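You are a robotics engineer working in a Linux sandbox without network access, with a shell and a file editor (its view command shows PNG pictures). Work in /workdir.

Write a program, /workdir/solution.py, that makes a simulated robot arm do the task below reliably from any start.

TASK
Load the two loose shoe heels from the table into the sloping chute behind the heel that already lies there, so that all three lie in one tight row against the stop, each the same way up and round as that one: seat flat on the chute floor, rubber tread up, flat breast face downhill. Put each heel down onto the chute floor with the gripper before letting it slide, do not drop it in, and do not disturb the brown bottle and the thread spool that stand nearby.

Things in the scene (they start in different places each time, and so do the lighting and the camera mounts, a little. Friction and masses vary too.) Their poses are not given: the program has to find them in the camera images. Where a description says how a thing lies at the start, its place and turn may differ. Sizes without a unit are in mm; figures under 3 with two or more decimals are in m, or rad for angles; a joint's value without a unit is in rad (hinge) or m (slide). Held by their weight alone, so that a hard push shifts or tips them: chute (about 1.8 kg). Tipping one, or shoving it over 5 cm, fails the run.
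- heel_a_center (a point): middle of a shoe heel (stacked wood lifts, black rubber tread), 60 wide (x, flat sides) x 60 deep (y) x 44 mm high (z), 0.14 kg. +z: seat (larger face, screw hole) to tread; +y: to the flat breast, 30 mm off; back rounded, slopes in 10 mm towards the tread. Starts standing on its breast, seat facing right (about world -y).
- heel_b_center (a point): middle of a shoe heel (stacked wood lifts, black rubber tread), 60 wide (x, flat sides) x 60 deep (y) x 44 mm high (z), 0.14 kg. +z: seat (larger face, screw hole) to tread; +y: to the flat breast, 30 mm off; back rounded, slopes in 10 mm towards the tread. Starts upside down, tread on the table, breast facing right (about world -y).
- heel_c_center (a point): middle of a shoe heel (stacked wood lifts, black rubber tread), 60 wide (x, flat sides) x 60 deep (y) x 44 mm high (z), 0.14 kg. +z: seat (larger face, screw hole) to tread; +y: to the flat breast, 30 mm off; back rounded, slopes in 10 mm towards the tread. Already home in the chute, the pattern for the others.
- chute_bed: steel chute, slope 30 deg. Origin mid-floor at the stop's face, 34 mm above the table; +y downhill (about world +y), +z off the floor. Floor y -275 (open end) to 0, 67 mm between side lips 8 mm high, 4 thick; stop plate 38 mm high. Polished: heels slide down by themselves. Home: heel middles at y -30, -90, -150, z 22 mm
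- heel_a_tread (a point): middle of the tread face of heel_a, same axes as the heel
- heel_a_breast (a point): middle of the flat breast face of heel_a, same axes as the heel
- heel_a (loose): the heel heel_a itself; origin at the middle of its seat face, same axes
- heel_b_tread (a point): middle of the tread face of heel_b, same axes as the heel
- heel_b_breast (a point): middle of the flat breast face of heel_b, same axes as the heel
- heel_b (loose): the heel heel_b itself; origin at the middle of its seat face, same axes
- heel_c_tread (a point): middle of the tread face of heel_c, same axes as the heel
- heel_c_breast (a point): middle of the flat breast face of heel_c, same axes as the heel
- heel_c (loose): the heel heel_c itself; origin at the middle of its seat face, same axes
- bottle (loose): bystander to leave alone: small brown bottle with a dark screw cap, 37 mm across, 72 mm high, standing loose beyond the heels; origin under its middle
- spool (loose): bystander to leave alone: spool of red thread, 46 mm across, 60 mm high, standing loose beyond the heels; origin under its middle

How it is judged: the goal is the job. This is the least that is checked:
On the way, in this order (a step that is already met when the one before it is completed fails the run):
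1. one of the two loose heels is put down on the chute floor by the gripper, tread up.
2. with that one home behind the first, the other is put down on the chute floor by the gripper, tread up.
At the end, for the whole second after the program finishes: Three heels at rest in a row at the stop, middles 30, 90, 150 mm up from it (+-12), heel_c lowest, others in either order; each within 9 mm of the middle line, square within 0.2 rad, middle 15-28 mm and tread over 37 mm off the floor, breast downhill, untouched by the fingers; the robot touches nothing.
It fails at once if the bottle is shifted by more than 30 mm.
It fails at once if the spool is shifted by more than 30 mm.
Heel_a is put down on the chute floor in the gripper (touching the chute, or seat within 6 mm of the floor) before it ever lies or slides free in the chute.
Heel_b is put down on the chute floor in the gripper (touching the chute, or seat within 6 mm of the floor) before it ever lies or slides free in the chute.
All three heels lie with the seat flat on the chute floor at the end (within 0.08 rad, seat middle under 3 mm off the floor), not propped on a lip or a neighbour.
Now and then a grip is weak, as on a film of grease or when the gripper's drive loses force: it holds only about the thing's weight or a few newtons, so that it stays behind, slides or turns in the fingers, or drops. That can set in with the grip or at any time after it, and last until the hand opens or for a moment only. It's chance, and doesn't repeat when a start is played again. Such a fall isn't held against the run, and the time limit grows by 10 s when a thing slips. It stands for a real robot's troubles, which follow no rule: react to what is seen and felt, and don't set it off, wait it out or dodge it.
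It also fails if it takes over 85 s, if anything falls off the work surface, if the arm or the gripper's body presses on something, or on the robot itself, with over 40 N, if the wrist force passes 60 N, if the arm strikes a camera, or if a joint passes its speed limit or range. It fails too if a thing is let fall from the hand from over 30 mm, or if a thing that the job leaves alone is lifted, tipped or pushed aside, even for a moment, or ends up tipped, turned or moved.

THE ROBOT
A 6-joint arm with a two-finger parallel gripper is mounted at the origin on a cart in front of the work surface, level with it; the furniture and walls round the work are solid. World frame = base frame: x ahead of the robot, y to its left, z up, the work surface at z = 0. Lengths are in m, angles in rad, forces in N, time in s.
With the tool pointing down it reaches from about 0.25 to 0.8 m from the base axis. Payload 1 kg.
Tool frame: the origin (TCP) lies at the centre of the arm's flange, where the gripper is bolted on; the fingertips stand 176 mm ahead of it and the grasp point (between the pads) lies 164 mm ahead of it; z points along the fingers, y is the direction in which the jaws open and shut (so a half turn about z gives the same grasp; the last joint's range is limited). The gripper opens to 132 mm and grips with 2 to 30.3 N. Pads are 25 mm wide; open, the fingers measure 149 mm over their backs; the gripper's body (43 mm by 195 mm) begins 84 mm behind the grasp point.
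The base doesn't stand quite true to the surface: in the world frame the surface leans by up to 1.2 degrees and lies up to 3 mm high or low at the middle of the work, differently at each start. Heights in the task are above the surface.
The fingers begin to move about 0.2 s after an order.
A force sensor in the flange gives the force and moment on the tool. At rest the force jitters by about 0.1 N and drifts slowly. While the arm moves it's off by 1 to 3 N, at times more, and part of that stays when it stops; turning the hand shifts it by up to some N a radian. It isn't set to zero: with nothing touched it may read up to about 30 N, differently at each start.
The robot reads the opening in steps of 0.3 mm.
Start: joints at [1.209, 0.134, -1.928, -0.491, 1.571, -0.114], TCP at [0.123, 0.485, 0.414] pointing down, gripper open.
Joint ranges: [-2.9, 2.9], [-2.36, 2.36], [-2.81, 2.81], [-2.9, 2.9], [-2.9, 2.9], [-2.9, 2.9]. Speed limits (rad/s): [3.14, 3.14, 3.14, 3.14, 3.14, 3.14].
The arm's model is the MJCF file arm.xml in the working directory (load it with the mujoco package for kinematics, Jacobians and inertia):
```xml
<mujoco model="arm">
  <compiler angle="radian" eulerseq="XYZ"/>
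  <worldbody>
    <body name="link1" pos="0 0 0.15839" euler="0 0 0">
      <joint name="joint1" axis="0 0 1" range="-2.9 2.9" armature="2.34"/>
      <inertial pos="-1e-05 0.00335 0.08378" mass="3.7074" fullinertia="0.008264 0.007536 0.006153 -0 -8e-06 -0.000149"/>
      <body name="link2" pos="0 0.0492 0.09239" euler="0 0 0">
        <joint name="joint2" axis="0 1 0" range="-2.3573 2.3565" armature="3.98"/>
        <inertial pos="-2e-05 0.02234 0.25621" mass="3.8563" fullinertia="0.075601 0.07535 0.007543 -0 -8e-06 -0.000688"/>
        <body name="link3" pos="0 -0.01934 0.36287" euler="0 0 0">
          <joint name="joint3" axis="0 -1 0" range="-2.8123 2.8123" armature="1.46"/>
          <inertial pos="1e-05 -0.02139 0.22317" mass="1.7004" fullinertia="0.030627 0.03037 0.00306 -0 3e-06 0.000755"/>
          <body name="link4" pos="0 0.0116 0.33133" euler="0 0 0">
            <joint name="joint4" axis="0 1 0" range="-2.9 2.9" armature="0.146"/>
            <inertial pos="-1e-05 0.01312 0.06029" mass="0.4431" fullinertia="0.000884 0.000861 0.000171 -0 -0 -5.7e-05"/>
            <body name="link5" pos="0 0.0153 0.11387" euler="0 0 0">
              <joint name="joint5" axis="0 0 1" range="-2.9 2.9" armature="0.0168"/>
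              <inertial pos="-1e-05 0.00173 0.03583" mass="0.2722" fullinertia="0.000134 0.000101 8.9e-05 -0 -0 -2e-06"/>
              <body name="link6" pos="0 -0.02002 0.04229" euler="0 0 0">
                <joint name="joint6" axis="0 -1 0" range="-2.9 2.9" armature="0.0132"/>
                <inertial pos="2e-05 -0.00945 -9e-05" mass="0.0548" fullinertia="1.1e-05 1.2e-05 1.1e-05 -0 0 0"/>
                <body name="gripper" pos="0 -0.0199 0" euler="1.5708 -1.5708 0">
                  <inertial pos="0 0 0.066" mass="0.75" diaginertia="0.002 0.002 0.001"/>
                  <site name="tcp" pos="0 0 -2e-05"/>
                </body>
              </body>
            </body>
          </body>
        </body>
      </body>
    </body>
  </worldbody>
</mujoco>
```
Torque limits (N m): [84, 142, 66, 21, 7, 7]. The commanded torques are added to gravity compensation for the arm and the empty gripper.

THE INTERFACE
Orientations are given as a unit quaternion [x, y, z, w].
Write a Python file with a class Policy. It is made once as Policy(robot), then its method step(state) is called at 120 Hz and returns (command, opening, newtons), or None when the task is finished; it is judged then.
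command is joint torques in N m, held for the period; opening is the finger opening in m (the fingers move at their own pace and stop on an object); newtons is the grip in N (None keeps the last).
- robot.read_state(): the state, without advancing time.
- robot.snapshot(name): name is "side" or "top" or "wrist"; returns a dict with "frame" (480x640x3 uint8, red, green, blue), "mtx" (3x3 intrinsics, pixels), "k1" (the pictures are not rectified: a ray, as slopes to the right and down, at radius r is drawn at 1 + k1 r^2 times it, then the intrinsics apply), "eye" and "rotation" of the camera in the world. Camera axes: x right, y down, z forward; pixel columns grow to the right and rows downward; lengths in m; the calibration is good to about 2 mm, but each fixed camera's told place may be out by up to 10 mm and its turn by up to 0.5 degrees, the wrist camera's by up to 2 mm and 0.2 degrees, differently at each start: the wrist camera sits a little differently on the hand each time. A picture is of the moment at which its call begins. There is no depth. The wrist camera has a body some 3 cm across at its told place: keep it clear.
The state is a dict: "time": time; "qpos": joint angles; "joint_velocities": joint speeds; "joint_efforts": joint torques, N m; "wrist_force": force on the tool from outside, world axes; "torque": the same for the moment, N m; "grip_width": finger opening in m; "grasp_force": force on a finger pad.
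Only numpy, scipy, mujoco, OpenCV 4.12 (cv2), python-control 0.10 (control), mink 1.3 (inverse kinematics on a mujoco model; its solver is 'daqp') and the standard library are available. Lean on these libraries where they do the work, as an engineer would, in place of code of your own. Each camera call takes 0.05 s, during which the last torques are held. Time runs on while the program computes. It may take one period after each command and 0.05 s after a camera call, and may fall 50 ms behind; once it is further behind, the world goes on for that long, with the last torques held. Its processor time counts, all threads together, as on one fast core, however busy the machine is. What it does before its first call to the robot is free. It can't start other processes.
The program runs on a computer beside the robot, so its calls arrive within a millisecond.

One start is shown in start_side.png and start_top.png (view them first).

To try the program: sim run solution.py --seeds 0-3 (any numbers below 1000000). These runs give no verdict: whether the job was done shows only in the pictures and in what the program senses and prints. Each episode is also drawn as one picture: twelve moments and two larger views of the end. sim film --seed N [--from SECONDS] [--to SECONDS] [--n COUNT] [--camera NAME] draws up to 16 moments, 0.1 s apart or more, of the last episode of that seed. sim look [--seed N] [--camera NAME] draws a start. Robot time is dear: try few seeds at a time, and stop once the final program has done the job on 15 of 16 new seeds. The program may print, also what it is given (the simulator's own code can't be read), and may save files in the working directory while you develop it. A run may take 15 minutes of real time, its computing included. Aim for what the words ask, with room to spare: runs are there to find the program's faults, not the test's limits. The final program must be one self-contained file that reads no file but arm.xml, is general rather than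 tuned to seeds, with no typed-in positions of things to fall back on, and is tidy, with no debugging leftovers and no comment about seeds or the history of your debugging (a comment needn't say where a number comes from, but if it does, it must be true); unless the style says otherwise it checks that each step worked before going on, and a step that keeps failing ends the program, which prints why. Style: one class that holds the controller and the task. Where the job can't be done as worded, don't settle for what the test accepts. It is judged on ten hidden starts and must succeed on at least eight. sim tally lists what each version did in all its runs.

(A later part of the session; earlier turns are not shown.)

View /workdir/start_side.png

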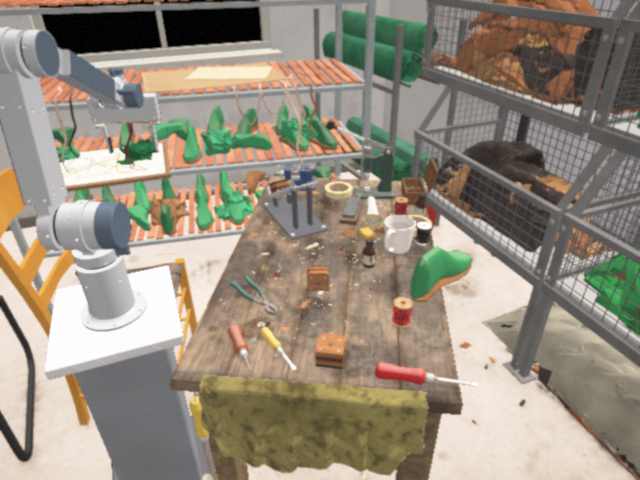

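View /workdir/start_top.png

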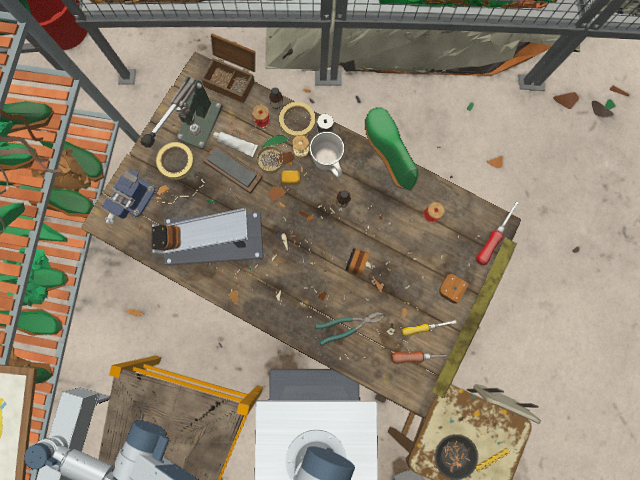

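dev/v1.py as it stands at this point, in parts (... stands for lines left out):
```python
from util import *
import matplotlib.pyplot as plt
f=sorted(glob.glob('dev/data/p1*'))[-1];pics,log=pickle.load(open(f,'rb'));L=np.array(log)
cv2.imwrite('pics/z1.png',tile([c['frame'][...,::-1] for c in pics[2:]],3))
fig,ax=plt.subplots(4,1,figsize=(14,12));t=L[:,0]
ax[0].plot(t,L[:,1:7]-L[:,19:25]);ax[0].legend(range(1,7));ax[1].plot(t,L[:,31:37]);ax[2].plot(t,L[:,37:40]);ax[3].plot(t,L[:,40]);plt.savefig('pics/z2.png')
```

```bash
cd /workdir; cat > solution.py <<'E'
"""Load two shoe heels into a sloping chute, behind the one that lies there.

The top camera finds things roughly; the wrist camera measures them by fitting
their edges.  A heel is turned by gripping and releasing it with the hand at
different tilts, with stops on the table where one grip is not enough.  Every
move is checked against a MuJoCo scene of what has been seen.

The task is a generator that step() advances once per period, so that the servo
keeps running during long computations.  Poses are 4x4 matrices, in m and rad.
"""
import itertools
import time
from types import SimpleNamespace

import cv2
import mink
import mujoco
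import numpy as np
from scipy.interpolate import BPoly, CubicSpline
from scipy.spatial.transform import Rotation

X, Y, Z = np.eye(3)

# Servo.
PERIOD = 1 / 120
BANDWIDTH = np.array([30.0, 30.0, 32.0, 38.0, 45.0, 50.0])
DRY_FRICTION = np.array([4.1, 7.4, 3.2, 0.80, 0.34, 0.29])
VISCOUS_FRICTION = np.array([3.0, 4.2, 1.8, 0.30, 0.32, 0.24])
MAX_TORQUE = np.array([84.0, 142.0, 66.0, 21.0, 7.0, 7.0])
MAX_SPEED = np.array([1.3, 1.2, 1.4, 1.8, 1.9, 2.4])
MAX_ACCELERATION = np.array([3.5, 3.0, 4.0, 6.0, 6.0, 9.0])
# Working ranges: elbow up, wrist away from its singularity and from the forearm.
JOINT_LOW = np.array([-1.5, -0.6, -2.6, -2.2, 0.3, -2.8])
JOINT_HIGH = np.array([1.5, 1.5, -0.25, 0.9, 2.84, 2.8])

# Hand.
GRASP_DEPTH = 0.164
FULL_OPENING = 0.132
SPARE_OPENING = 0.022
GRIP_FORCE = 30.0
MAX_TILT = np.radians(56)
BACK_OFF = 0.065
HOVER = 0.03
TOUCH_FORCE = 3.5
MAX_SETBACKS = 6

# Colour classes.
LIGHT, BROWN, BLACK, STEEL, RED, TAN, DULL, OTHER, FINGER = range(9)

# Heel, origin at its middle: each lift's lower z, upper z, y of its back and colour.
HEEL_HALF = np.array([0.030, 0.030, 0.022])
LIFTS = ((-0.022, -0.009, -0.0300, LIGHT), (-0.009, 0.003, -0.0267, BROWN),
         (0.003, 0.016, -0.0233, LIGHT), (0.016, 0.022, -0.0200, BLACK))
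CORNER_RADIUS = 0.016
# The ways a heel can rest: which of its own directions then points up.
RESTS = {"breast": -Y, "seat": Z, "tread": -Z, "left": X, "right": -X,
         "back": np.array([0.0, 0.966, -0.259])}

# Chute, origin mid-floor at the stop's face.
SLOPE = np.radians(30)
CHUTE_HEIGHT = 0.034
CHUTE_LENGTH = 0.275
LIP_INNER, LIP_OUTER, LIP_HEIGHT = 0.0335, 0.0375, 0.008
SLIDE_GAP = 0.006

HEELS = ("heel0", "heel1", "heel2")
NOWHERE = np.array([0.0, 0.0, -5.0])


class Setback(Exception):
    """A step did not work and the heel has to be looked for again."""


class GiveUp(Exception):
    """The job cannot be finished."""


def unit(v):
    return v / np.linalg.norm(v, axis=-1, keepdims=True)


def turn(rotation_vector):
    return cv2.Rodrigues(np.asarray(rotation_vector, float))[0]


def angle_vector(rotation):
    return Rotation.from_matrix(rotation).as_rotvec()


def pose_of(position, rotation=np.eye(3)):
    pose = np.eye(4)
    pose[:3, :3], pose[:3, 3] = rotation, position
    return pose


def shifted(pose, offset):
    return pose_of(pose[:3, 3] + offset, pose[:3, :3])


def apply(pose, points):
    return np.asarray(points) @ pose[:3, :3].T + pose[:3, 3]


def gap_between(a, b):
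    """Distance and angle between two poses."""
    return (np.linalg.norm(a[:3, 3] - b[:3, 3]),
            np.linalg.norm(angle_vector(a[:3, :3].T @ b[:3, :3])))


def ramp(value, zero, one):
    return np.clip((value - zero) / (one - zero), 0, 1)


def grid(reach, step, u=X, v=Y):
    """Offsets on a square grid in the plane of u and v."""
    ticks = step * np.arange(-round(reach / step), round(reach / step) + 1)
    return (ticks[:, None, None] * u + ticks[None, :, None] * v).reshape(-1, 3)


def project(view, points):
    local = (points - view.eye) @ view.rotation
    slopes = local[..., :2] / np.maximum(local[..., 2:], 1e-3)
    radius2 = np.minimum(slopes[..., :1] ** 2 + slopes[..., 1:] ** 2, 2.0)
    return slopes * (1 + view.k1 * radius2) * view.focal + view.centre


def sight_lines(view, pixels):
    drawn = slopes = (pixels - view.centre) / view.focal
    for _ in range(3):
        slopes = drawn / (1 + view.k1 * np.sum(slopes ** 2, axis=1, keepdims=True))
    return unit(np.c_[slopes, np.ones(len(slopes))]) @ view.rotation.T


def colour_maps(frame):
    """How well each pixel fits each colour class, from 0 to 1."""
    red, green, blue = cv2.split(frame)
    warm = np.log((red + 4) / (green + 4))
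    yellow = np.log((green + 4) / (blue + 4))
    value = cv2.max(cv2.max(red, green), blue)
    wood = ramp(warm, 0.17, 0.27) * ramp(warm, 0.80, 0.65) * ramp(yellow, 0.10, 0.22)
    black = ramp(value, 88, 66) * ramp(warm + yellow, 0.34, 0.18)
    steel = ramp(value, 120, 155) * ramp(warm + yellow, 0.20, 0.10)
    return np.stack([
        wood * (0.6 + 0.4 * ramp(value, 85, 130)),
        wood * (0.6 + 0.4 * ramp(value, 160, 115)),
        black,
        steel,
        ramp(warm, 0.55, 0.8),
        ramp(yellow, 0.22, 0.32) * ramp(warm, 0.40, 0.30) * ramp(value, 130, 160),
        1 - steel,
        1 - np.maximum(wood, black)])


def lift_outline(back, z):
    """Corners of one lift's outline, anticlockwise."""
    side, front = HEEL_HALF[:2]
    arc = np.linspace(0, np.pi / 2, 7)
    right = np.c_[side - CORNER_RADIUS * (1 - np.sin(arc)), back + CORNER_RADIUS * (1 - np.cos(arc))]
    right = np.vstack([right, [side, front]])
    outline = np.vstack([right, right[::-1] * [-1, 1]])
    return np.c_[outline, np.full(len(outline), z)]


def along(corners, count):
    """Evenly spaced points on a polyline, its direction at each, and their spacing."""
    corners = np.asarray(corners, float)
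    legs = np.diff(corners, axis=0)
    ends = np.r_[0, np.cumsum(np.linalg.norm(legs, axis=1))]
    at = (np.arange(count) + 0.5) / count * ends[-1]
    leg = np.searchsorted(ends, at) - 1
    direction = unit(legs)[leg]
    return corners[leg] + direction * (at - ends[leg])[:, None], direction, ends[-1] / count


def patch(points, normals, area, colour):
    """Rows of a colour template: point, normal times area, colour class."""
    return np.c_[points, np.broadcast_to(normals * area, points.shape), np.full(len(points), colour)]


def heel_model():
    """A heel's edges (point, direction), colour template and hull corners."""
    edges, template, corners = [], [], []
    for low, high, back, colour in LIFTS:
        for z in (low, high):
            outline = lift_outline(back, z)
            corners.append(outline)
            if z == high or low == LIFTS[0][0]:
                edges.append(np.hstack(along(np.vstack([outline, outline[:1]]), 64)[:2]))
        for x in (-HEEL_HALF[0], HEEL_HALF[0]):
            edges.append(np.hstack(along([(x, HEEL_HALF[1], z) for z in (low, high)], 3)[:2]))
        outline = lift_outline(back, (low + high) / 2)
        points, direction, spacing = along(np.vstack([outline, outline[:1]]), 28)
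        template.append(patch(points, np.cross(direction, Z), spacing * (high - low), colour))
    for (_, _, back, colour), z in ((LIFTS[0], -HEEL_HALF[2]), (LIFTS[-1], HEEL_HALF[2])):
        outline = lift_outline(back, z)[:, :2].astype(np.float32)
        points = np.array([p for p in grid(0.0255, 0.0085) + z * Z
                           if cv2.pointPolygonTest(outline, tuple(p[:2]), True) > 0.001])
        template.append(patch(points, np.sign(z) * Z, cv2.contourArea(outline) / len(points), colour))
    return np.vstack(edges), np.vstack(template), np.vstack(corners)


def chute_model():
    """The outer edges of the chute's lips, and a template of its floor and what lies beside it."""
    edges = [np.hstack(along([(x, y, LIP_HEIGHT) for y in (-0.005, 0.005 - CHUTE_LENGTH)], 90)[:2])
             for x in (-LIP_OUTER, LIP_OUTER)]
    template = [patch(along([(x, -0.075, 0), (x, -CHUTE_LENGTH, 0)], 12)[0], Z, 1e-4, colour)
                for x, colour in ((-0.052, DULL), (-0.028, STEEL), (0, STEEL), (0.028, STEEL), (0.052, DULL))]
    return np.vstack(edges), np.vstack(template)


def round_template(*bands):
    """Template of a round thing from bands (radius, z, next radius, next z, colour), bottom first."""
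    around = np.linspace(0, 2 * np.pi, 12, endpoint=False)
    outward = np.c_[np.cos(around), np.sin(around), np.zeros(12)]
    return np.vstack([
        patch(outward * (r0 + r1) / 2 + Z * (z0 + z1) / 2, outward * (z1 - z0) + Z * (r0 - r1),
              np.pi * (r0 + r1) / 12, colour) for r0, z0, r1, z1, colour in bands])


HEEL_EDGES, HEEL_TEMPLATE, HEEL_CORNERS = heel_model()
CHUTE_EDGES, CHUTE_TEMPLATE = chute_model()
BYSTANDERS = {
    "bottle": round_template((0.0185, 0.044, 0.011, 0.056, BROWN), (0.010, 0.060, 0.010, 0.072, BLACK),
                             (0.010, 0.072, 0.0, 0.072, BLACK)),
    "spool": round_template((0.020, 0.005, 0.020, 0.025, RED), (0.020, 0.025, 0.020, 0.045, RED),
                            (0.023, 0.060, 0.015, 0.060, TAN), (0.015, 0.060, 0.006, 0.060, TAN))}


def resting(rest, yaw, surface, x=0.0, y=0.0):
    """Pose of a heel that rests in the given way on the xy plane of a surface."""
    up = unit(RESTS[rest])
    across = Y if abs(up[0]) > 0.5 else X
    rotation = turn(yaw * Z) @ np.array([across, np.cross(up, across), up])
    return surface @ pose_of([x, y, -np.min(HEEL_CORNERS @ up)], rotation)


def in_row(place, gap=0.0):
    """Pose, in the chute's frame, of the heel at a place in the row."""
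    return pose_of([0, -(2 * place + 1) * HEEL_HALF[1] - gap, HEEL_HALF[2]])


class Policy:
    def __init__(self, robot):
        self.robot = robot
        self.arm = mujoco.MjModel.from_xml_path("arm.xml")
        self.arm.opt.gravity[:] = 0
        self.arm_data = mujoco.MjData(self.arm)
        self.configuration = mink.Configuration(self.arm)
        self.reach_task = mink.FrameTask("tcp", "site", 1.0, 0.3, lm_damping=1e-3)
        self.build_scene()

        self.state = robot.read_state()
        self.park = np.array(self.state["qpos"])
        self.q_ref, self.v_ref, self.a_ref = self.park.copy(), np.zeros(6), np.zeros(6)
        self.integral = np.zeros(6)
        self.opening = FULL_OPENING
        self.period_start = time.process_time()

        self.poses = {}          # where each known thing is
        self.row = []            # the heels that are home, lowest first
        self.held = None         # name, pose in the hand, and width of the gripped heel
        self.camera = None       # the wrist camera's pose in the hand
        self.table_points = []
        self.spots = []          # places on the table where a heel may be set down
        self.task = self.run()

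    # ------------------------------------------------------------------ servo

    def step(self, state):
        self.state = state
        self.period_start = time.process_time()
        try:
            next(self.task)
        except StopIteration:
            return None
        except GiveUp as reason:
            print(f"Giving up at {state['time']:.1f} s: {reason}")
            return None
        return self.torques(), self.opening, GRIP_FORCE

    def torques(self):
        """Computed torque with friction compensation and a bounded integral."""
        data = self.arm_data
        data.qpos[:], data.qvel[:] = self.state["qpos"], self.state["joint_velocities"]
        error = self.q_ref - data.qpos
        self.integral = np.clip(self.integral + 5 * PERIOD * error, -0.002, 0.002)
        data.qacc[:] = (self.a_ref + BANDWIDTH ** 2 * (error + self.integral)
                        + 1.6 * BANDWIDTH * (self.v_ref - data.qvel))
        mujoco.mj_inverse(self.arm, data)
        friction = (0.85 * DRY_FRICTION * np.tanh((self.v_ref + 8 * error) / 0.006)
                    + VISCOUS_FRICTION * self.v_ref)
        return np.clip(data.qfrc_inverse + friction, -MAX_TORQUE, MAX_TORQUE)

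    def breathe(self):
        """Let the servo run if a computation has used up this period."""
        if time.process_time() - self.period_start > 0.6 * PERIOD:
            yield

    def wait(self, seconds):
        end = self.state["time"] + seconds
        while self.state["time"] < end:
            yield

    # ------------------------------------------------------------- kinematics

    def hand_pose(self, q=None):
        data = self.arm_data
        data.qpos[:] = self.state["qpos"] if q is None else q
        mujoco.mj_kinematics(self.arm, data)
        return pose_of(data.site_xpos[0], data.site_xmat[0].reshape(3, 3))

    def joints_for(self, hand, seed=None):
        """Joint angles that give a hand pose, or None if it is outside the working ranges."""
        if seed is None:
            bearing = np.arctan2(hand[1, 3], hand[0, 3])
            across = turn(-bearing * Z) @ hand[:3, 0]
            seed = np.array([bearing, 0.5, -1.7, -0.6, np.pi / 2, -np.arctan2(across[1], across[0])])
        self.configuration.update(seed)
        self.reach_task.set_target(mink.SE3.from_matrix(hand))
        for _ in range(15):
            change = mink.solve_ik(self.configuration, [self.reach_task], 1.0, "daqp", 1e-6, limits=[])
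            size = np.abs(change).max()
            self.configuration.integrate_inplace(change / max(1.0, 2 * size), 1.0)
            if size < 1e-3:
                q = self.configuration.q.copy()
                reached = np.abs(self.hand_pose(q) - hand).max() < 1e-3
                return q if reached and np.all((JOINT_LOW < q) & (q < JOINT_HIGH)) else None
        return None

    # ------------------------------------------------------------------ scene

    def build_scene(self):
        """Model of the arm and the things, for lines of sight (group 0) and for clearances."""
        spec = mujoco.MjSpec.from_file("arm.xml")
        shape = mujoco.mjtGeom
        roles = {}

        def add(body, role=None, colour=None, **geom):
            name = f"geom{len(roles)}"
            roles[name] = role, colour
            body.add_geom(name=name, group=int(colour is None), contype=0, conaffinity=0, **geom)

        def box(body, low, high, **kind):
            add(body, type=shape.mjGEOM_BOX, pos=np.add(low, high) / 2, size=np.subtract(high, low) / 2, **kind)

        def hull(body, points, **kind):
            mesh = spec.add_mesh(name=f"mesh{len(roles)}", uservert=np.ravel(points))
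            add(body, type=shape.mjGEOM_MESH, meshname=mesh.name, **kind)

        def movable(name):
            return spec.worldbody.add_body(name=name, mocap=True, pos=NOWHERE)

        for link, start, end, radius in (("link3", (0, 0, 0), (0, 0, 0.33), 0.045),
                                         ("link4", (0, -0.03, 0), (0, 0.03, 0), 0.048),
                                         ("link4", (0, 0.015, 0), (0, 0.015, 0.15), 0.034),
                                         ("link6", (0, 0.035, 0), (0, -0.01, 0), 0.034)):
            add(spec.body(link), "link", type=shape.mjGEOM_CAPSULE, fromto=start + end, size=[radius, 0, 0])
        palm = movable("palm")
        box(palm, (-0.022, -0.098, 0), (0.022, 0.098, 0.082), role="palm")
        box(palm, (0, -0.02, 0), (0.105, 0.02, 0.041), role="palm")
        for name in ("finger0", "finger1"):
            box(movable(name), (-0.013, -0.0045, 0.08), (0.013, 0.0045, 0.177), role="finger", colour=FINGER)

        for name in HEELS:
            heel = movable(name)
            hull(heel, HEEL_CORNERS, role="thing")
            for low, high, back, colour in LIFTS:
                hull(heel, np.vstack([lift_outline(back, low), lift_outline(back, high)]), colour=colour)
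        chute = movable("chute")
        steel = dict(role="support", colour=STEEL)
        box(chute, (-LIP_OUTER, -CHUTE_LENGTH, -0.004), (LIP_OUTER, 0, 0), **steel)
        box(chute, (LIP_INNER, -CHUTE_LENGTH, 0), (LIP_OUTER, 0, LIP_HEIGHT), **steel)
        box(chute, (-LIP_OUTER, -CHUTE_LENGTH, 0), (-LIP_INNER, 0, LIP_HEIGHT), **steel)
        box(chute, (-LIP_OUTER, 0, 0), (LIP_OUTER, 0.005, 0.038), **steel)
        run, rise = CHUTE_LENGTH * np.cos(SLOPE), CHUTE_LENGTH * np.sin(SLOPE)
        stand = [(x, y, z) for x in (-LIP_OUTER, LIP_OUTER)
                 for y, z in ((0, -CHUTE_HEIGHT), (0, -0.005), (-run, rise - 0.005), (-run, -CHUTE_HEIGHT))]
        plate = list(itertools.product((-0.062, 0.062), (0.03, -run - 0.035), (-CHUTE_HEIGHT, 0.008 - CHUTE_HEIGHT)))
        for points in (stand, plate):
            hull(chute, np.array(points) @ turn(SLOPE * X).T, role="support")
        for name, radius, height in (("bottle", 0.0185, 0.072), ("spool", 0.023, 0.060)):
            add(movable(name), "bystander", type=shape.mjGEOM_CYLINDER,
                pos=Z * height / 2, size=[radius, height / 2, 0])
        add(movable("table"), "table", type=shape.mjGEOM_PLANE, size=[0, 0, 1])

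        self.scene = spec.compile()
        self.scene_data = mujoco.MjData(self.scene)
        role, colour = zip(*(roles[self.scene.geom(i).name] for i in range(self.scene.ngeom)))
        self.role = np.array(role)
        # One more entry each, for the id -1 of a ray that hits nothing.
        self.colour = np.array([OTHER if c is None else c for c in colour] + [OTHER])
        self.owner = np.array([self.scene.body(b).name for b in self.scene.geom_bodyid] + [""])
        self.mocap = {name: self.scene.body(name).mocapid[0] for name in self.owner[:-1]}
        self.pair_cache = {}

    def arrange(self, hand, opening, q=None, **overrides):
        """Pose the scene: the hand, the known things and any others given (None hides one)."""
        poses = {**dict.fromkeys(HEELS), **self.poses, **overrides, "palm": hand}
        for name, side in (("finger0", -1), ("finger1", 1)):
            poses[name] = shifted(hand, hand[:3, 1] * side * (opening / 2 + 0.0045))
        data = self.scene_data
        for name, pose in poses.items():
            index = self.mocap[name]
            data.mocap_pos[index] = NOWHERE if pose is None else pose[:3, 3]
            if pose is not None:
                mujoco.mju_mat2Quat(data.mocap_quat[index], pose[:3, :3].ravel())
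        data.qpos[:] = 0 if q is None else q
        mujoco.mj_kinematics(self.scene, data)

    def pairs(self, carried):
        """Pairs of shapes that must stay apart, and the margin for each."""
        if carried not in self.pair_cache:
            margins = {"link": dict(table=0.03, support=0.015, thing=0.015, bystander=0.02),
                       "palm": dict(table=0.035, support=0.014, thing=0.012, bystander=0.014),
                       "finger": dict(table=0.004, support=0.003, thing=0.004, bystander=0.008),
                       "load": dict(table=0.012, support=0.012, thing=0.005, bystander=0.02)}
            roles = [("load" if role == "thing" and owner == carried else role)
                     for role, owner in zip(self.role, self.owner)]
            found = [(a, b, margins[roles[a]][roles[b]])
                     for a, b in itertools.permutations(range(len(roles)), 2)
                     if roles[b] in margins.get(roles[a], ())]
            self.pair_cache[carried] = [np.array(column) for column in zip(*found)]
        return self.pair_cache[carried]

    def slack(self, hand, opening, q=None, carried=None, **overrides):
        """Least clearance beyond the margins, up to 2 cm."""
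        self.arrange(hand, opening, q, **overrides)
        first, second, margin = self.pairs(carried)
        centres, radii = self.scene_data.geom_xpos, self.scene.geom_rbound
        bound = np.linalg.norm(centres[first] - centres[second], axis=1) - radii[second]
        bound = np.where(self.role[second] == "table", centres[first, 2] - 0.02, bound) - radii[first] - margin
        least = 0.02
        for i in np.argsort(bound):
            if bound[i] >= least:
                break
            least = min(least, mujoco.mj_geomDistance(
                self.scene, self.scene_data, first[i], second[i], margin[i] + 0.03, None) - margin[i])
        return least

    def note_table(self, point):
        """Refit the table's plane with one more point on it."""
        self.table_points.append(point)
        points = np.array(self.table_points)
        middle = points.mean(axis=0)
        slope = np.linalg.lstsq(np.vstack([points[:, :2] - middle[:2], 0.1 * np.eye(2)]),
                                np.r_[points[:, 2] - middle[2], 0, 0], rcond=None)[0]
        self.poses["table"] = pose_of(Z * (middle[2] - slope @ middle[:2]), turn([slope[1], -slope[0], 0]))

    def over_chute(self, point, spare=0.0):
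        x, y, z = apply(np.linalg.inv(self.poses["chute"]), point)
        return abs(x) < LIP_OUTER + spare and -CHUTE_LENGTH - spare < y < spare and z > -2 * spare

    def up_at(self, heel):
        """Normal of the surface under a heel."""
        return self.poses["chute" if self.over_chute(heel[:3, 3]) else "table"][:3, 2]

    # ----------------------------------------------------------------- vision

    def snapshot(self, camera):
        hand, opening = self.hand_pose(), self.state["grip_width"]
        shot = self.robot.snapshot(camera)
        frame = shot["frame"].astype(np.float32)
        matrix = np.asarray(shot["mtx"])
        view = SimpleNamespace(
            frame=frame, maps=colour_maps(frame), hand=hand, opening=opening, k1=float(shot["k1"]),
            focal=np.diag(matrix)[:2], centre=matrix[:2, 2], eye=np.array(shot["eye"], float),
            rotation=Rotation.from_quat(shot["rotation"]).as_matrix())
        yield
        return view

    def match(self, view, template, poses, shifts):
        """Slide a colour template over the shifts.  Gives (score, pose) for each pose, best first."""
        height, width = view.frame.shape[:2]
        found = []
        for pose in poses:
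            points = apply(pose, template[:, :3])
            facing = np.sum(template[:, 3:6] @ pose[:3, :3].T * unit(view.eye - points - shifts.mean(axis=0)), axis=1)
            seen = facing > 0
            scores = []
            for part in np.array_split(shifts, 1 + len(shifts) // 1000):
                u, v = np.moveaxis(np.rint(project(view, points[seen] + part[:, None])).astype(int), -1, 0)
                fits = view.maps[template[seen, 6].astype(int), v.clip(0, height - 1), u.clip(0, width - 1)]
                inside = (u >= 0) & (u < width) & (v >= 0) & (v < height)
                ranges = np.sum((pose[:3, 3] + part - view.eye) ** 2, axis=1)
                scores.append(((fits - 0.4) * inside) @ facing[seen] / ranges)
                yield from self.breathe()
            scores = np.concatenate(scores)
            found.append((scores.max(), shifted(pose, shifts[scores.argmax()])))
        return sorted(found, key=lambda item: -item[0])

    def cast(self, view, directions):
        """The shape that each ray from the camera hits first, and how far off."""
        count = len(directions)
        shapes, ranges = np.empty(count, np.int32), np.empty(count)
        mujoco.mj_multiRay(self.scene, self.scene_data, view.eye, directions.ravel(),
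                           np.array([1, 0, 0, 0, 0, 0], np.uint8), True, -1, shapes, ranges, None, count, 2.0)
        return shapes, np.where(shapes < 0, np.inf, ranges)

    def visible_edges(self, view, name, pose):
        """The thing's visible edge points, their normals in the image and the colours on both sides."""
        edges = CHUTE_EDGES if name == "chute" else HEEL_EDGES
        self.arrange(view.hand, view.opening, **{name: pose})
        points = apply(pose, edges[:, :3])
        pixels = project(view, points)
        tangent = project(view, points + 1e-3 * edges[:, 3:] @ pose[:3, :3].T) - pixels
        normal = unit(tangent[:, ::-1] * [1, -1] + 1e-9)
        keep = np.all((pixels > 8) & (pixels < np.subtract(view.frame.shape[1::-1], 8)), axis=1)
        rays = points - view.eye
        keep &= self.cast(view, unit(rays))[1] > np.linalg.norm(rays, axis=1) - 0.001
        points, pixels, normal = points[keep], pixels[keep], normal[keep]
        shapes = np.array([self.cast(view, sight_lines(view, pixels + side * normal))[0] for side in (-1.5, 1.5)])
        colours = self.colour[shapes]
        if name != "chute":
            colours[colours == STEEL] = OTHER
        keep = ((colours[0] != colours[1]) & np.any(self.owner[shapes] == name, axis=0)
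                & np.all(colours != FINGER, axis=0))
        if name == "chute":
            keep &= np.any(colours == OTHER, axis=0)
            colours[colours == OTHER] = DULL
        return points[keep], normal[keep], colours[:, keep]

    def find_edges(self, view, pixels, normal, colours, reach):
        """Offset along each normal to the strongest step between the two colours, and its strength."""
        offsets = np.arange(-reach - 2, reach + 3)
        u, v = np.moveaxis(pixels[:, None] + offsets[:, None] * normal[:, None], -1, 0).astype(np.float32)
        profile = cv2.remap(view.frame, u, v, cv2.INTER_LINEAR, borderMode=cv2.BORDER_REPLICATE)
        height, width = view.frame.shape[:2]
        u, v = np.rint(u).astype(int).clip(0, width - 1), np.rint(v).astype(int).clip(0, height - 1)
        agreement = (view.maps[colours[0][:, None], v, u][:, :-4] * view.maps[colours[1][:, None], v, u][:, 4:])
        brightening = np.log((profile[:, 4:, 0] + 4) / (profile[:, :-4, 0] + 4))
        both_wood = colours.max(axis=0) == BROWN
        agreement[both_wood] *= ramp(brightening * (colours[0] - colours[1])[:, None], 0.1, 0.3)[both_wood]
        slope = np.linalg.norm(profile[:, 2:] - profile[:, :-2], axis=2)
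        before, at, after = slope[:, :-2], slope[:, 1:-1], slope[:, 2:]
        strength = agreement * ramp(at, 5, 30) * ((at >= before) & (at >= after))
        best = np.arange(len(pixels)), np.argmax(strength * (1 - 0.3 * np.abs(offsets[2:-2]) / reach), axis=1)
        fraction = (after - before) / np.maximum(2 * (2 * at - before - after), 1e-6)
        return offsets[2:-2][best[1]] + fraction[best].clip(-0.5, 0.5), strength[best]

    def fit(self, view, name, pose, sigma, axes=np.eye(3), reaches=(14, 9, 5, 3, 3)):
        """Refine a pose on the edges in a view; gives it with the share of edge points that fit.

        sigma is the doubt about the given pose, along and about the columns of axes.
        """
        prior, weight, quality = pose, 1 / np.asarray(sigma), 0.0
        for reach in reaches:
            points, normal, colours = self.visible_edges(view, name, pose)
            if len(points) < 20:
                return prior, 0.0
            pixels = project(view, points)
            offset, strength = self.find_edges(view, pixels, normal, colours, reach)
            motions = [np.broadcast_to(axis, points.shape) for axis in axes.T]
            motions += [np.cross(axis, points - pose[:3, 3]) for axis in axes.T]
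            jacobian = np.sum((project(view, points + 1e-5 * np.array(motions)) - pixels) * normal, axis=2).T / 1e-5
            drift = np.r_[(pose - prior)[:3, 3] @ axes, angle_vector(pose[:3, :3] @ prior[:3, :3].T) @ axes]
            change = np.zeros(6)
            for scale in (reach / 2, reach / 3, reach / 4, reach / 5):
                trust = strength / (1 + ((offset - jacobian @ change) / scale) ** 2) / 2
                change = np.linalg.solve(jacobian.T * trust @ jacobian + np.diag(weight ** 2),
                                         jacobian.T @ (trust * offset) - weight ** 2 * drift)
            pose = pose_of(pose[:3, 3] + axes @ change[:3], turn(axes @ change[3:]) @ pose[:3, :3])
            quality = np.mean((strength > 0.15) & (np.abs(offset - jacobian @ change) < 1.2))
            yield from self.breathe()
        return pose, quality

    def best_fit(self, view, name, matches, sigma, axes=np.eye(3), tries=7):
        """Fit the best distinct template matches and keep the one whose edges agree most."""
        tried, fits = [], []
        for _, start in matches:
            if all(gap_between(start, other)[1] > 0.45 for other in tried):
                tried.append(start)
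                fits.append((yield from self.fit(view, name, start, sigma, axes)))
                if len(fits) == tries:
                    break
        return max(fits, key=lambda item: item[1])

    def masked(self, view, name):
        """A copy of the view in which the other known heels have no heel colours."""
        maps = view.maps.copy()
        for other in HEELS:
            if other != name and other in self.poses:
                outline = cv2.convexHull(np.rint(project(view, apply(self.poses[other], HEEL_CORNERS))).astype(np.int32))
                for colour in (LIGHT, BROWN, BLACK):
                    cv2.fillConvexPoly(maps[colour], outline, 0.3)
        return SimpleNamespace(**{**vars(view), "maps": maps})

    def recognise(self, view, name, near):
        """Pose of a heel that rests near a point, on the table or in the chute; None if there is none."""
        table, chute = self.poses["table"], self.poses["chute"]
        clean = self.masked(view, name)
        poses = [resting(rest, yaw, table, *near[:2]) for rest in RESTS for yaw in np.radians(range(0, 360, 15))]
        matches = yield from self.match(clean, HEEL_TEMPLATE, poses, grid(0.028, 0.007))
        pose, quality = yield from self.best_fit(view, name, matches, [0.02, 0.02, 0.005, 0.02, 0.02, 0.3])
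        if self.over_chute(near, 0.04):
            poses = [resting(rest, yaw, chute) for rest in RESTS for yaw in np.radians(range(0, 360, 15))]
            shifts = [(x, y, z) for x, z in ((0, 0), (-0.01, 0.006), (0.01, 0.006))
                      for y in np.arange(-0.21, -0.05, 0.006)]
            matches = yield from self.match(clean, HEEL_TEMPLATE, poses, shifts @ chute[:3, :3].T)
            inside = yield from self.best_fit(view, name, matches, [0.02] * 3 + [0.3] * 3, tries=12)
            pose, quality = max((pose, quality), inside, key=lambda item: item[1])
        return pose if quality > 0.55 else None

    def confirm(self, name, expected):
        """Measure a heel that should lie about where expected, from where the hand is."""
        view = yield from self.snapshot("wrist")
        pose, quality = yield from self.fit(view, name, expected, [0.005, 0.005, 0.003, 0.05, 0.05, 0.1])
        if quality < 0.55:
            raise Setback("the heel is not where it was expected")
        self.poses[name] = pose
        return pose

    def measure_held(self):
        """Measure the heel's pose in the hand.  Gives the view and whether the heel has slipped."""
        view = yield from self.snapshot("wrist")
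        name, axes = self.held.name, view.hand[:3, :3]
        expected = view.hand @ self.held.pose
        sigma = [0.01, 0.003, 0.01, 0.02, 0.3, 0.02]
        pose, quality = yield from self.fit(view, name, expected, sigma, axes)
        if quality < 0.65:
            centre = apply(view.hand, GRASP_DEPTH * Z)
            poses = [pose_of(centre, turn(angle * axes[:, 1]) @ expected[:3, :3])
                     for angle in np.radians(range(0, 360, 10))]
            matches = yield from self.match(self.masked(view, name), HEEL_TEMPLATE, poses,
                                            grid(0.04, 0.005, axes[:, 0], axes[:, 2]))
            other = yield from self.best_fit(view, name, matches, sigma, axes, tries=4)
            pose, quality = max((pose, quality), other, key=lambda item: item[1])
        self.check_grip()
        if quality < 0.45:
            return view, True
        self.held.pose = np.linalg.inv(view.hand) @ pose
        distance, angle = gap_between(pose, expected)
        return view, distance > 0.006 or angle > 0.12

    def heel_blobs(self, top):
        """Places within reach where the top view shows something like a heel, likeliest first."""
        step = 0.0025
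        x, y = np.meshgrid(np.arange(0.2, 0.85, step), np.arange(-0.8, 0.8, step), indexing="ij")
        points = np.dstack([x, y, np.full(x.shape, 2 * HEEL_HALF[2])])
        u, v = np.moveaxis(project(top, points), -1, 0).astype(np.float32)
        yield
        cover = cv2.blur(cv2.remap(1 - top.maps[OTHER], u, v, cv2.INTER_LINEAR), (19, 19))
        cover = cv2.blur(cover, (7, 7)) * (np.hypot(x, y) < 0.82)
        blobs = []
        while cover.max() > 0.4 and len(blobs) < 8:
            row, column = np.unravel_index(cover.argmax(), cover.shape)
            blobs.append(points[row, column])
            cv2.circle(cover, (int(column), int(row)), round(0.052 / step), 0, -1)
        yield
        return blobs

    def spot_chute(self, top, blobs):
        """Rough pose of the chute: the strip of bright steel that has a heel at its end."""
        heel = HEEL_TEMPLATE.copy()
        heel[:, :3] = apply(in_row(0), heel[:, :3])
        template = np.vstack([CHUTE_TEMPLATE, heel])
        poses = [pose_of(CHUTE_HEIGHT * Z, turn(yaw * Z) @ turn(-SLOPE * X)) for yaw in np.radians(range(-40, 41, 2))]
        shifts = np.vstack([blob * [1, 1, 0] + grid(0.024, 0.008) for blob in blobs])
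        _, rough = (yield from self.match(top, template, poses[::4], shifts))[0]
        return (yield from self.match(top, template, poses, rough[:3, 3] * [1, 1, 0] + grid(0.015, 0.003)))[0][1]

    def measure_chute(self, view, rough):
        """Measure the pattern heel, then the chute around it."""
        name = HEELS[0]
        self.poses["chute"] = rough
        poses = [pose_of(np.zeros(3), turn(yaw * Z)) @ pose_of(np.zeros(3), rough[:3, :3]) for yaw in (-0.08, 0, 0.08)]
        matches = yield from self.match(view, HEEL_TEMPLATE, poses, apply(rough, in_row(0)[:3, 3]) + grid(0.04, 0.004))
        heel, heel_quality = yield from self.fit(view, name, matches[0][1], [0.02, 0.02, 0.006, 0.02, 0.02, 0.1])
        self.poses[name] = heel
        level = turn(np.arctan2(heel[1, 0], heel[0, 0]) * Z) @ turn(-SLOPE * X)
        start = pose_of(heel[:3, 3], level) @ np.linalg.inv(in_row(0))
        chute, quality = yield from self.fit(view, "chute", start, [0.004, 0.0005, 0.0005, 0.015, 0.01, 0.1],
                                             level, reaches=(24, 14, 8, 4, 3))
        self.poses["chute"] = chute
        return min(quality, heel_quality) > 0.5

    def spot_bystanders(self, top):
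        """Find the bottle and the spool in the top view, correcting its error with the measured heels."""
        heels = [self.poses[name] for name in HEELS if name in self.poses and name not in self.row]
        errors = []
        for heel in heels:
            _, seen = (yield from self.match(top, HEEL_TEMPLATE, [heel], grid(0.027, 0.0015)))[0]
            errors.append(seen[:3, 3] - heel[:3, 3])
        error = np.mean(errors, axis=0)
        centres = np.array([heel[:3, 3] for heel in heels]) * [1, 1, 0]
        places = centres.mean(axis=0) + grid(0.4, 0.006)
        nearest = np.linalg.norm(places[:, None] - error - centres, axis=2).min(axis=1)
        places = places[(nearest > 0.05) & (places[:, 0] > 0.25) & (np.linalg.norm(places, axis=1) < 0.85)]
        clean = self.masked(top, None)
        for name, template in BYSTANDERS.items():
            _, rough = (yield from self.match(clean, template, [np.eye(4)], places))[0]
            score, pose = (yield from self.match(top, template, [rough], grid(0.006, 0.001)))[0]
            if score <= 0:
                raise GiveUp(f"the {name} cannot be found, so it cannot be kept clear of")
            self.poses[name] = shifted(pose, -error)

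    # ----------------------------------------------------------------- motion

    def follow(self, path, duration, until=None, even=False):
        """Track a joint path over [0, 1], smoothly or at an even pace.  True if until() stopped it."""
        start, phase = self.state["time"], 0.0
        try:
            while phase < 1:
                phase = min(1.0, (self.state["time"] - start + PERIOD) / duration)
                if even:
                    s, rate, surge = phase, 1.0, 0.0
                else:
                    s = phase ** 3 * (10 - 15 * phase + 6 * phase ** 2)
                    rate, surge = 30 * (phase * (1 - phase)) ** 2, 60 * phase * (1 - phase) * (1 - 2 * phase)
                self.q_ref = path(s)
                self.v_ref = path(s, 1) * rate / duration
                self.a_ref = (path(s, 2) * rate ** 2 + path(s, 1) * surge) / duration ** 2
                yield
                if until is not None and until():
                    self.q_ref = np.array(self.state["qpos"])
                    return True
            return False
        finally:
            self.v_ref, self.a_ref = np.zeros(6), np.zeros(6)

    def duration_of(self, path, least):
        phase = np.linspace(0, 1, 41)
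        q = path(phase ** 3 * (10 - 15 * phase + 6 * phase ** 2))
        return max(least, np.max(np.abs(np.diff(q, axis=0)) * 40 / MAX_SPEED),
                   np.sqrt(np.max(np.abs(np.diff(q, 2, axis=0)) * 1600 / MAX_ACCELERATION)))

    def line_to(self, goal):
        """Joint path that takes the hand straight to a pose."""
        start = self.hand_pose(self.q_ref)
        spin = angle_vector(goal[:3, :3] @ start[:3, :3].T)
        middle = pose_of((start + goal)[:3, 3] / 2, turn(spin / 2) @ start[:3, :3])
        knots = [self.q_ref] + [self.joints_for(pose, self.q_ref) for pose in (middle, goal)]
        if any(q is None for q in knots):
            raise Setback("a straight move is out of reach")
        return CubicSpline([0, 0.5, 1], knots)

    def glide(self, goal, seconds, force=None):
        """Move straight to a pose.  True if a change of force beyond the limit stopped it."""
        path = self.line_to(goal)
        rest = np.array(self.state["wrist_force"])
        until = None if force is None else lambda: np.linalg.norm(self.state["wrist_force"] - rest) > force
        return (yield from self.follow(path, self.duration_of(path, seconds), until))

    def slack_at(self, q):
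        hand = self.hand_pose(q)
        if self.held is None:
            return self.slack(hand, max(self.opening, self.state["grip_width"]), q)
        name = self.held.name
        return self.slack(hand, self.held.width, q, name, **{name: hand @ self.held.pose})

    def travel(self, goal):
        """Go to the joint angles on the lowest arch that is clear of everything."""
        ends = self.q_ref, goal
        samples = np.linspace(0, 1, 25)
        # Margins that are not met at an end cannot be asked for close to that end.
        wanted = np.minimum(*(np.minimum(self.slack_at(q) - 0.002 + 0.06 * distance, 0.012)
                              for q, distance in zip(ends, (samples, samples[::-1]))))
        heights = (0.0, 0.05, 0.1, 0.17, 0.25, 0.35)
        raised = {}
        for lifts in sorted(itertools.product(heights, repeat=2), key=lambda pair: sum(pair) + max(pair)):
            for end, lift in enumerate(lifts):
                if (end, lift) not in raised:
                    above = self.joints_for(shifted(self.hand_pose(ends[end]), min(lift, 0.05) * Z), ends[end])
                    raised[end, lift] = ends[end] + (0 if above is None else above - ends[end]) * max(1, lift / 0.05)
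            path = BPoly(np.array([ends[0], raised[0, lifts[0]], raised[1, lifts[1]], ends[1]])[:, None], [0, 1])
            knots = path(samples)
            clear = np.all((JOINT_LOW - 0.05 < knots) & (knots < JOINT_HIGH + 0.05)) and all(
                self.slack_at(q) > need for q, need in zip(knots, wanted))
            yield from self.breathe()
            if clear:
                yield from self.follow(path, self.duration_of(path, 0.5))
                yield from self.wait(0.08)
                return
        raise Setback("there is no clear way for the arm")

    def look_at(self, point, ranges=(0.27, 0.32, 0.38, 0.44)):
        """Aim the wrist camera at a point, with the hand pointing down, and take a picture."""
        self.opening = FULL_OPENING
        heading = np.arctan2(self.poses["chute"][1, 0], self.poses["chute"][0, 0])
        for distance in ranges:
            options = []
            for yaw in (heading + np.pi / 2, heading - np.pi / 2):
                rotation = turn(yaw * Z) @ turn(np.pi * X)
                hand = pose_of(point - rotation @ apply(self.camera, distance * Z), rotation)
                q = self.joints_for(hand)
                if q is not None and self.slack_at(q) > 0.01:
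                    options.append(q)
                yield from self.breathe()
            if options:
                yield from self.travel(min(options, key=lambda q: np.abs(q - self.q_ref).max()))
                return (yield from self.snapshot("wrist"))
        return None

    # --------------------------------------------------------------- planning

    def grips(self, start, goal):
        """Grips that keep the hand's tilt moderate at both poses: (cost, hand in heel's frame, width)."""
        ups = [pose[:3, :3].T @ self.up_at(pose) for pose in (start, goal)]
        downs = np.array([-start[2, :3], -goal[2, :3]])
        found = []
        for jaw, width in ((X, 2 * HEEL_HALF[0]), (Z, 2 * HEEL_HALF[2])):
            if max(abs(up @ jaw) for up in ups) > 0.4:
                continue
            # A point off the middle keeps the fingertips above the table and the lips.
            point = 0.003 * Y + 0.009 * Z * np.clip(2 * (ups[0] + ups[1])[2], -1, 1) * (jaw @ X)
            for angle in np.radians(range(0, 360, 5)):
                approach = np.cos(angle) * Y + np.sin(angle) * np.cross(jaw, Y)
                tilts = np.arccos(np.clip(downs @ approach, -1, 1))
                if tilts.max() < MAX_TILT:
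                    for side in (jaw, -jaw):
                        rotation = np.column_stack([np.cross(side, approach), side, approach])
                        found.append((tilts @ tilts, pose_of(point - GRASP_DEPTH * approach, rotation), width))
        return found

    def station_slack(self, name, heel, grip, width, with_arm=False):
        """Least slack as the hand comes to a heel's pose and leaves it, empty and laden."""
        hand = heel @ grip
        stations = ((hand, width + SPARE_OPENING),
                    (shifted(hand, -BACK_OFF * hand[:3, 2]), width + SPARE_OPENING),
                    (shifted(hand, HOVER * self.up_at(heel)), width))
        least, q = np.inf, None
        for pose, opening in stations:
            if with_arm:
                q = self.joints_for(pose, q)
                if q is None:
                    return -np.inf
            least = min(least, self.slack(pose, opening, q, **{name: None}))
        return least

    def choose_grip(self, name, start, goal, need):
        """The best grip that takes a heel from start to goal with the needed slack, or None."""
        across = self.hand_pose()[:3, 0]
        options = []
        for cost, grip, width in self.grips(start, goal):
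            slack = self.station_slack(name, start, grip, width)
            if slack > need:
                slack = min(slack, self.station_slack(name, goal, grip, width))
            if slack > need:
                wrist_flip = (start @ grip)[:3, 0] @ across < 0
                options.append((cost + 0.3 * wrist_flip - 40 * slack, grip, width))
            yield from self.breathe()
        for _, grip, width in sorted(options, key=lambda option: option[0]):
            slack = min(self.station_slack(name, pose, grip, width, with_arm=True) for pose in (start, goal))
            yield from self.breathe()
            if slack > need:
                return SimpleNamespace(name=name, goal=goal, grip=grip, width=width)
        return None

    def stopovers(self, name, rest, turns, count):
        """Poses on the table for setting a heel down, the roomiest and most central first."""
        chute = self.poses["chute"]
        taken = [(self.poses[other][:2, 3], 0.10) for other in (*HEELS, *BYSTANDERS)
                 if other != name and other in self.poses]
        taken.append((apply(chute, -CHUTE_LENGTH * Y)[:2], 0.19))
        room = np.min([np.linalg.norm(self.spots - place, axis=1) - radius for place, radius in taken], axis=0)
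        merit = np.minimum(room, 0.06) - 0.2 * np.linalg.norm(self.spots - self.spots.mean(axis=0), axis=1)
        chosen = []
        for index in np.argsort(-merit):
            if room[index] > -0.02 and all(np.linalg.norm(self.spots[index] - spot) > 0.03 for spot in chosen):
                chosen.append(self.spots[index])
        heading = np.arctan2(chute[1, 0], chute[0, 0])
        return [resting(rest, heading + yaw, self.poses["table"], *spot) for spot in chosen[:count] for yaw in turns]

    def plan(self, name, start, stops, need):
        """First move of a way into the chute with this many stops on the table, or None."""
        if stops == 0:
            goal = self.poses["chute"] @ in_row(len(self.row), SLIDE_GAP)
            return (yield from self.choose_grip(name, start, goal, need))
        for rest in ("breast", "seat") if stops == 1 else ("tread", "breast", "left", "right"):
            goals = self.stopovers(name, rest, (0.0, -0.45, 0.45), 6)
            # Whether the heel can be picked up for this turn does not depend on where it goes.
            if not goals or not any(self.station_slack(name, start, grip, width) > need
                                    for _, grip, width in self.grips(start, goals[0])):
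                yield from self.breathe()
                continue
            for goal in goals:
                move = yield from self.choose_grip(name, start, goal, need)
                if move and (yield from self.plan(name, goal, stops - 1, need)):
                    return move
        return None

    def next_move(self):
        """The next move for whichever heel is quickest to load.  One astray in the chute goes first."""
        loose = [name for name in HEELS if name not in self.row]
        astray = [name for name in loose if self.over_chute(self.poses[name][:3, 3])]
        for need, stops in ((0.0, 0), (0.0, 1), (0.0, 2), (-0.003, 0), (-0.003, 1), (-0.003, 2)):
            for name in astray or loose:
                move = yield from self.plan(name, self.poses[name], stops, need)
                if move:
                    move.loads = stops == 0
                    return move
        raise GiveUp("no heel can be gripped and turned without touching something")

    # --------------------------------------------------------------- handling

    def check_grip(self):
        if self.state["grip_width"] < self.held.width - 0.008:
            raise Setback("the heel has left the fingers")

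    def pick(self, move):
        """Grip the heel and lift it a little."""
        name = move.name
        self.opening = move.width + SPARE_OPENING
        hand = self.poses[name] @ move.grip
        ready = shifted(hand, -BACK_OFF * hand[:3, 2])
        q = self.joints_for(ready)
        if q is None:
            raise Setback("the heel is out of reach")
        yield from self.travel(q)
        heel = yield from self.confirm(name, self.poses[name])
        hand = heel @ move.grip
        if gap_between(hand, self.hand_pose() @ pose_of(BACK_OFF * Z))[0] > 0.005:
            yield from self.glide(shifted(hand, -BACK_OFF * hand[:3, 2]), 0.35)
        if (yield from self.glide(hand, 0.75, force=12.0)):
            raise Setback("the fingers struck something")

        self.opening = 0.0
        deadline = self.state["time"] + 1.2
        while self.state["grasp_force"] < 0.7 * GRIP_FORCE and self.state["time"] < deadline:
            yield
        yield from self.wait(0.1)
        if abs(self.state["grip_width"] - move.width) > 0.004 or self.state["grasp_force"] < 0.4 * GRIP_FORCE:
            raise Setback("the fingers have no firm hold of the heel")
        hand = self.hand_pose()
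        self.held = SimpleNamespace(name=name, pose=np.linalg.inv(hand) @ heel, width=move.width)
        yield from self.measure_held()
        up = self.up_at(heel)
        yield from self.glide(shifted(hand, HOVER * up), 0.5)
        _, slipped = yield from self.measure_held()
        if slipped:
            lowest = np.min((apply(self.hand_pose() @ self.held.pose, HEEL_CORNERS) - apply(heel, HEEL_CORNERS)) @ up)
            yield from self.lower(up, np.clip(lowest + 0.004, 0.002, HOVER))
            raise Setback("the heel slipped as it was lifted")

    def lower(self, up, depth):
        """Move slowly against up until the heel touches something.  True if it does within depth."""
        forces = []
        for _ in range(8):
            forces.append(self.state["wrist_force"])
            yield
        rest = np.mean(forces, axis=0)
        path = self.line_to(shifted(self.hand_pose(self.q_ref), -depth * up))
        return (yield from self.follow(path, depth / 0.015, even=True,
                                       until=lambda: (self.state["wrist_force"] - rest) @ up > TOUCH_FORCE))

    def hand_for(self, heel):
        return heel @ np.linalg.inv(self.held.pose)

    def can_set_down(self, goal):
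        grip = np.linalg.inv(self.held.pose)
        return (-(goal @ grip)[2, 2] > np.cos(MAX_TILT + 0.1)
                and all(self.station_slack(self.held.name, goal, grip, self.held.width, with_arm) > -0.003
                        for with_arm in (False, True)))

    def set_down(self, goal, in_chute):
        """Carry the heel to the goal until it rests there.  False if its slipping rules that out."""
        name, up = self.held.name, self.up_at(goal)
        for attempt in range(4):
            q = self.joints_for(self.hand_for(shifted(goal, HOVER * up)))
            if q is None:
                return False
            yield from self.travel(q)
            self.check_grip()
            view, slipped = yield from self.measure_held()
            if not self.can_set_down(goal):
                return False
            if slipped:
                continue
            if in_chute:
                # Heel and lips are measured in one picture, so the camera's error cancels.
                self.poses[name] = view.hand @ self.held.pose
                chute = self.poses["chute"]
                seen, quality = yield from self.fit(view, "chute", chute, [0.003, 1e-4, 0.001, 0.002, 0.002, 0.003],
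                                                    chute[:3, :3])
                if quality > 0.4:
                    goal = seen @ in_row(len(self.row), SLIDE_GAP + 0.003 * attempt)
            if (yield from self.glide(self.hand_for(shifted(goal, 0.012 * up)), 0.45, force=10.0)):
                continue
            touched = yield from self.lower(up, 0.018)
            yield from self.measure_held()
            heel = self.hand_pose() @ self.held.pose
            height = (heel - goal)[:3, 3] @ up
            if (touched or height < 0.001) and height < 0.005 and gap_between(heel, goal)[1] < 0.1:
                self.poses[name] = heel
                return True
            yield from self.glide(shifted(self.hand_pose(), HOVER * up), 0.5)
        return False

    def set_aside(self):
        """Put the heel down on the table in any way that its present pose in the hand allows."""
        for rest in RESTS:
            for goal in self.stopovers(self.held.name, rest, np.radians([0, -30, 30, 90, -90, 180]), 4):
                yield from self.breathe()
                if self.can_set_down(goal):
                    return (yield from self.set_down(goal, in_chute=False))
        return False

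    def release(self):
        """Open the fingers and draw the hand back."""
        width = self.state["grip_width"] if self.held is None else self.held.width
        self.opening = min(max(width + SPARE_OPENING, self.opening), FULL_OPENING)
        deadline = self.state["time"] + 1.0
        while self.state["grip_width"] < self.opening - 0.004 and self.state["time"] < deadline:
            yield
        self.held = None
        yield from self.glide(self.hand_pose(self.q_ref) @ pose_of(-BACK_OFF * Z), 0.6)

    def is_home(self, heel, place):
        local = np.linalg.inv(self.poses["chute"] @ in_row(place)) @ heel
        spin = angle_vector(local[:3, :3])
        return (np.all(np.abs(local[:3, 3]) < [0.008, 0.008, 0.005])
                and np.linalg.norm(spin[:2]) < 0.07 and abs(spin[2]) < 0.15)

    def carry_out(self, move):
        """One pick and place, with a look at the result."""
        yield from self.pick(move)
        placed = yield from self.set_down(move.goal, move.loads)
        if not placed and not (yield from self.set_aside()):
            raise GiveUp("the heel in the hand cannot be put down safely")
        yield from self.release()
        loaded = placed and move.loads
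        place = len(self.row)
        heel = yield from self.confirm(
            move.name, self.poses["chute"] @ in_row(place) if loaded else self.poses[move.name])
        if not placed:
            raise Setback("the heel slipped and was set aside")
        if loaded:
            if not self.is_home(heel, place):
                raise Setback("the heel did not slide home")
            self.row.append(move.name)

    # ------------------------------------------------------------------- task

    def find_at(self, name, point):
        """Look for a heel at a point.  True if it is there."""
        view = yield from self.look_at(point)
        pose = None if view is None else (yield from self.recognise(view, name, point))
        if pose is not None:
            self.poses[name] = pose
            if not self.over_chute(pose[:3, 3], 0.04):
                self.note_table(pose[:3, 3] + Z * np.min(HEEL_CORNERS @ pose[2, :3]))
        return pose is not None

    def find_among(self, name, top, blobs):
        """Look at the blobs that no known heel explains, until the heel is found.  Uses them up."""
        known = [project(top, self.poses[other][:3, 3]) for other in HEELS if other in self.poses]
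        while blobs:
            blob = blobs.pop(0)
            if any(np.linalg.norm(project(top, blob) - pixel) < 14 for pixel in known):
                continue
            chute, ray = self.poses["chute"], blob - top.eye
            on_floor = top.eye + ray * ((apply(chute, 0.035 * Z) - top.eye) @ chute[:3, 2]) / (ray @ chute[:3, 2])
            if (yield from self.find_at(name, on_floor if self.over_chute(on_floor) else blob)):
                return
        raise GiveUp("a heel cannot be found within reach")

    def survey(self):
        """Find the chute, the heels and the bystanders, and the free table between them."""
        top = yield from self.snapshot("top")
        view = yield from self.snapshot("wrist")
        self.camera = np.linalg.inv(view.hand) @ pose_of(view.eye, view.rotation)
        self.poses["table"] = np.eye(4)
        blobs = yield from self.heel_blobs(top)
        if not blobs:
            raise GiveUp("the top camera shows no heel")
        rough = yield from self.spot_chute(top, blobs)
        for distance in (0.30, 0.36, 0.42):
            self.poses["chute"] = rough
            view = yield from self.look_at(apply(rough, -0.09 * Y), distance + np.array([0, 0.04, 0.08]))
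            if view is not None and (yield from self.measure_chute(view, rough)):
                break
        else:
            raise GiveUp("the chute cannot be measured")
        self.row.append(HEELS[0])
        self.note_table(self.poses["chute"][:3, 3] - CHUTE_HEIGHT * Z)
        for name in HEELS[1:]:
            yield from self.find_among(name, top, blobs)
        yield from self.spot_bystanders(top)

        corners = [self.poses[name][:2, 3] for name in (*HEELS[1:], *BYSTANDERS)]
        corners.append(apply(self.poses["chute"], -CHUTE_LENGTH * Y)[:2])
        outline = cv2.convexHull(np.array(corners, np.float32))
        self.spots = np.array([spot for spot in np.mean(corners, axis=0) + grid(0.36, 0.02)[:, :2]
                               if cv2.pointPolygonTest(outline, tuple(spot), True) > -0.015])

    def recover(self, name):
        """Free the hand and find the heel again: first where it was last, then from above."""
        if self.opening == 0.0 or self.slack_at(self.q_ref) < 0:
            yield from self.release()
        last = self.poses.pop(name, None)
        yield from self.wait(0.3)
        if last is not None and (yield from self.find_at(name, last[:3, 3])):
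            return
        yield from self.travel(self.park)
        top = yield from self.snapshot("top")
        yield from self.find_among(name, top, (yield from self.heel_blobs(top)))

    def run(self):
        try:
            yield from self.survey()
        except Setback as reason:
            raise GiveUp(reason) from None
        setbacks, lost = 0, None
        while len(self.row) < len(HEELS):
            try:
                if lost is not None:
                    yield from self.recover(lost)
                move = yield from self.next_move()
                lost = move.name
                yield from self.carry_out(move)
                lost = None
            except Setback as reason:
                print(f"Setback at {self.state['time']:.1f} s: {reason}")
                setbacks += 1
                if setbacks > MAX_SETBACKS:
                    raise GiveUp(f"too many setbacks, the last: {reason}") from None
        yield from self.wait(0.2)
        print(f"All three heels lie in the row at {self.state['time']:.1f} s.")
E
cat > dev/off.py <<'E'
import sys,time;sys.path.insert(0,'.')
from util import *
import solution as S
from solution import *
class Fake:
    def read_state(s): return dict(qpos=np.array([1.209,.134,-1.928,-.491,1.571,-.114]),time=0,grip_width=.132)
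    def snapshot(s,n): return s.c
def go(g):
    try:
        while True: next(g)
    except StopIteration as e: return e.value
def mk():
    p=Policy(Fake());p.poses['table']=np.eye(4);return p
def view(p,c):
    p.robot.c=c
    if 'q' in c:p.state['qpos']=c['q']
    p.state['grip_width']=c.get('w',.132)
    return go(p.snapshot('x'))
def draw(p,v,items,sc=2):
    im=cv2.resize(v.frame[...,::-1].astype(np.uint8),None,fx=sc,fy=sc,interpolation=cv2.INTER_CUBIC)
    for n,T in items:
        P,N,C=p.visible_edges(v,n,T)
        if not len(P):continue
        px=project(v,P);o,s=p.find_edges(v,px,N,C,3)
        for a,oo,ss in zip(px,o,s):
            cv2.circle(im,tuple(np.rint((a+.5)*sc-.5).astype(int).tolist()),1,(0,255,0) if ss>.15 and abs(oo)<1.2 else (0,0,255),-1)
    return im
E
cat > dev/t1.py <<'E'
from off import *
pics,log=pickle.load(open(sorted(glob.glob('dev/data/p1*'))[-1],'rb'))
p=mk();top=view(p,pics[0]);t=time.time()
b=go(p.heel_blobs(top));print(np.array(b),time.time()-t)
r=go(p.spot_chute(top,b));print(r,time.time()-t)
of=p.fit
def fit(*a,**k):
    t=time.time();r=yield from of(*a,**k);print('  fit',a[1],r[0][:3,3],angle_vector(r[0][:3,:3]),round(r[1],2),round(time.time()-t,3));return r
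p.fit=fit
ims=[]
for i in (3,2):
    v=view(p,pics[i]);print(go(p.measure_chute(v,r)));ims.append(draw(p,v,[(n,p.poses[n]) for n in('chute','heel0')],1.5))
p.row=['heel0']
for i in (4,6):
    v=view(p,pics[i])
    for n,bb in zip(('heel1','heel2'),[x for x in b if x[1]<0]):
        t=time.time();T=go(p.recognise(v,n,bb));print(time.time()-t)
        if T is not None:p.poses[n]=T
    ims.append(draw(p,v,[(n,p.poses[n]) for n in('heel1','heel2')],1.5))
t=time.time();go(p.spot_bystanders(top));print(p.poses['bottle'][:3,3],p.poses['spool'][:3,3],time.time()-t)
cv2.imwrite('pics/z1.png',tile(ims,2))
E
python dev/t1.py
```

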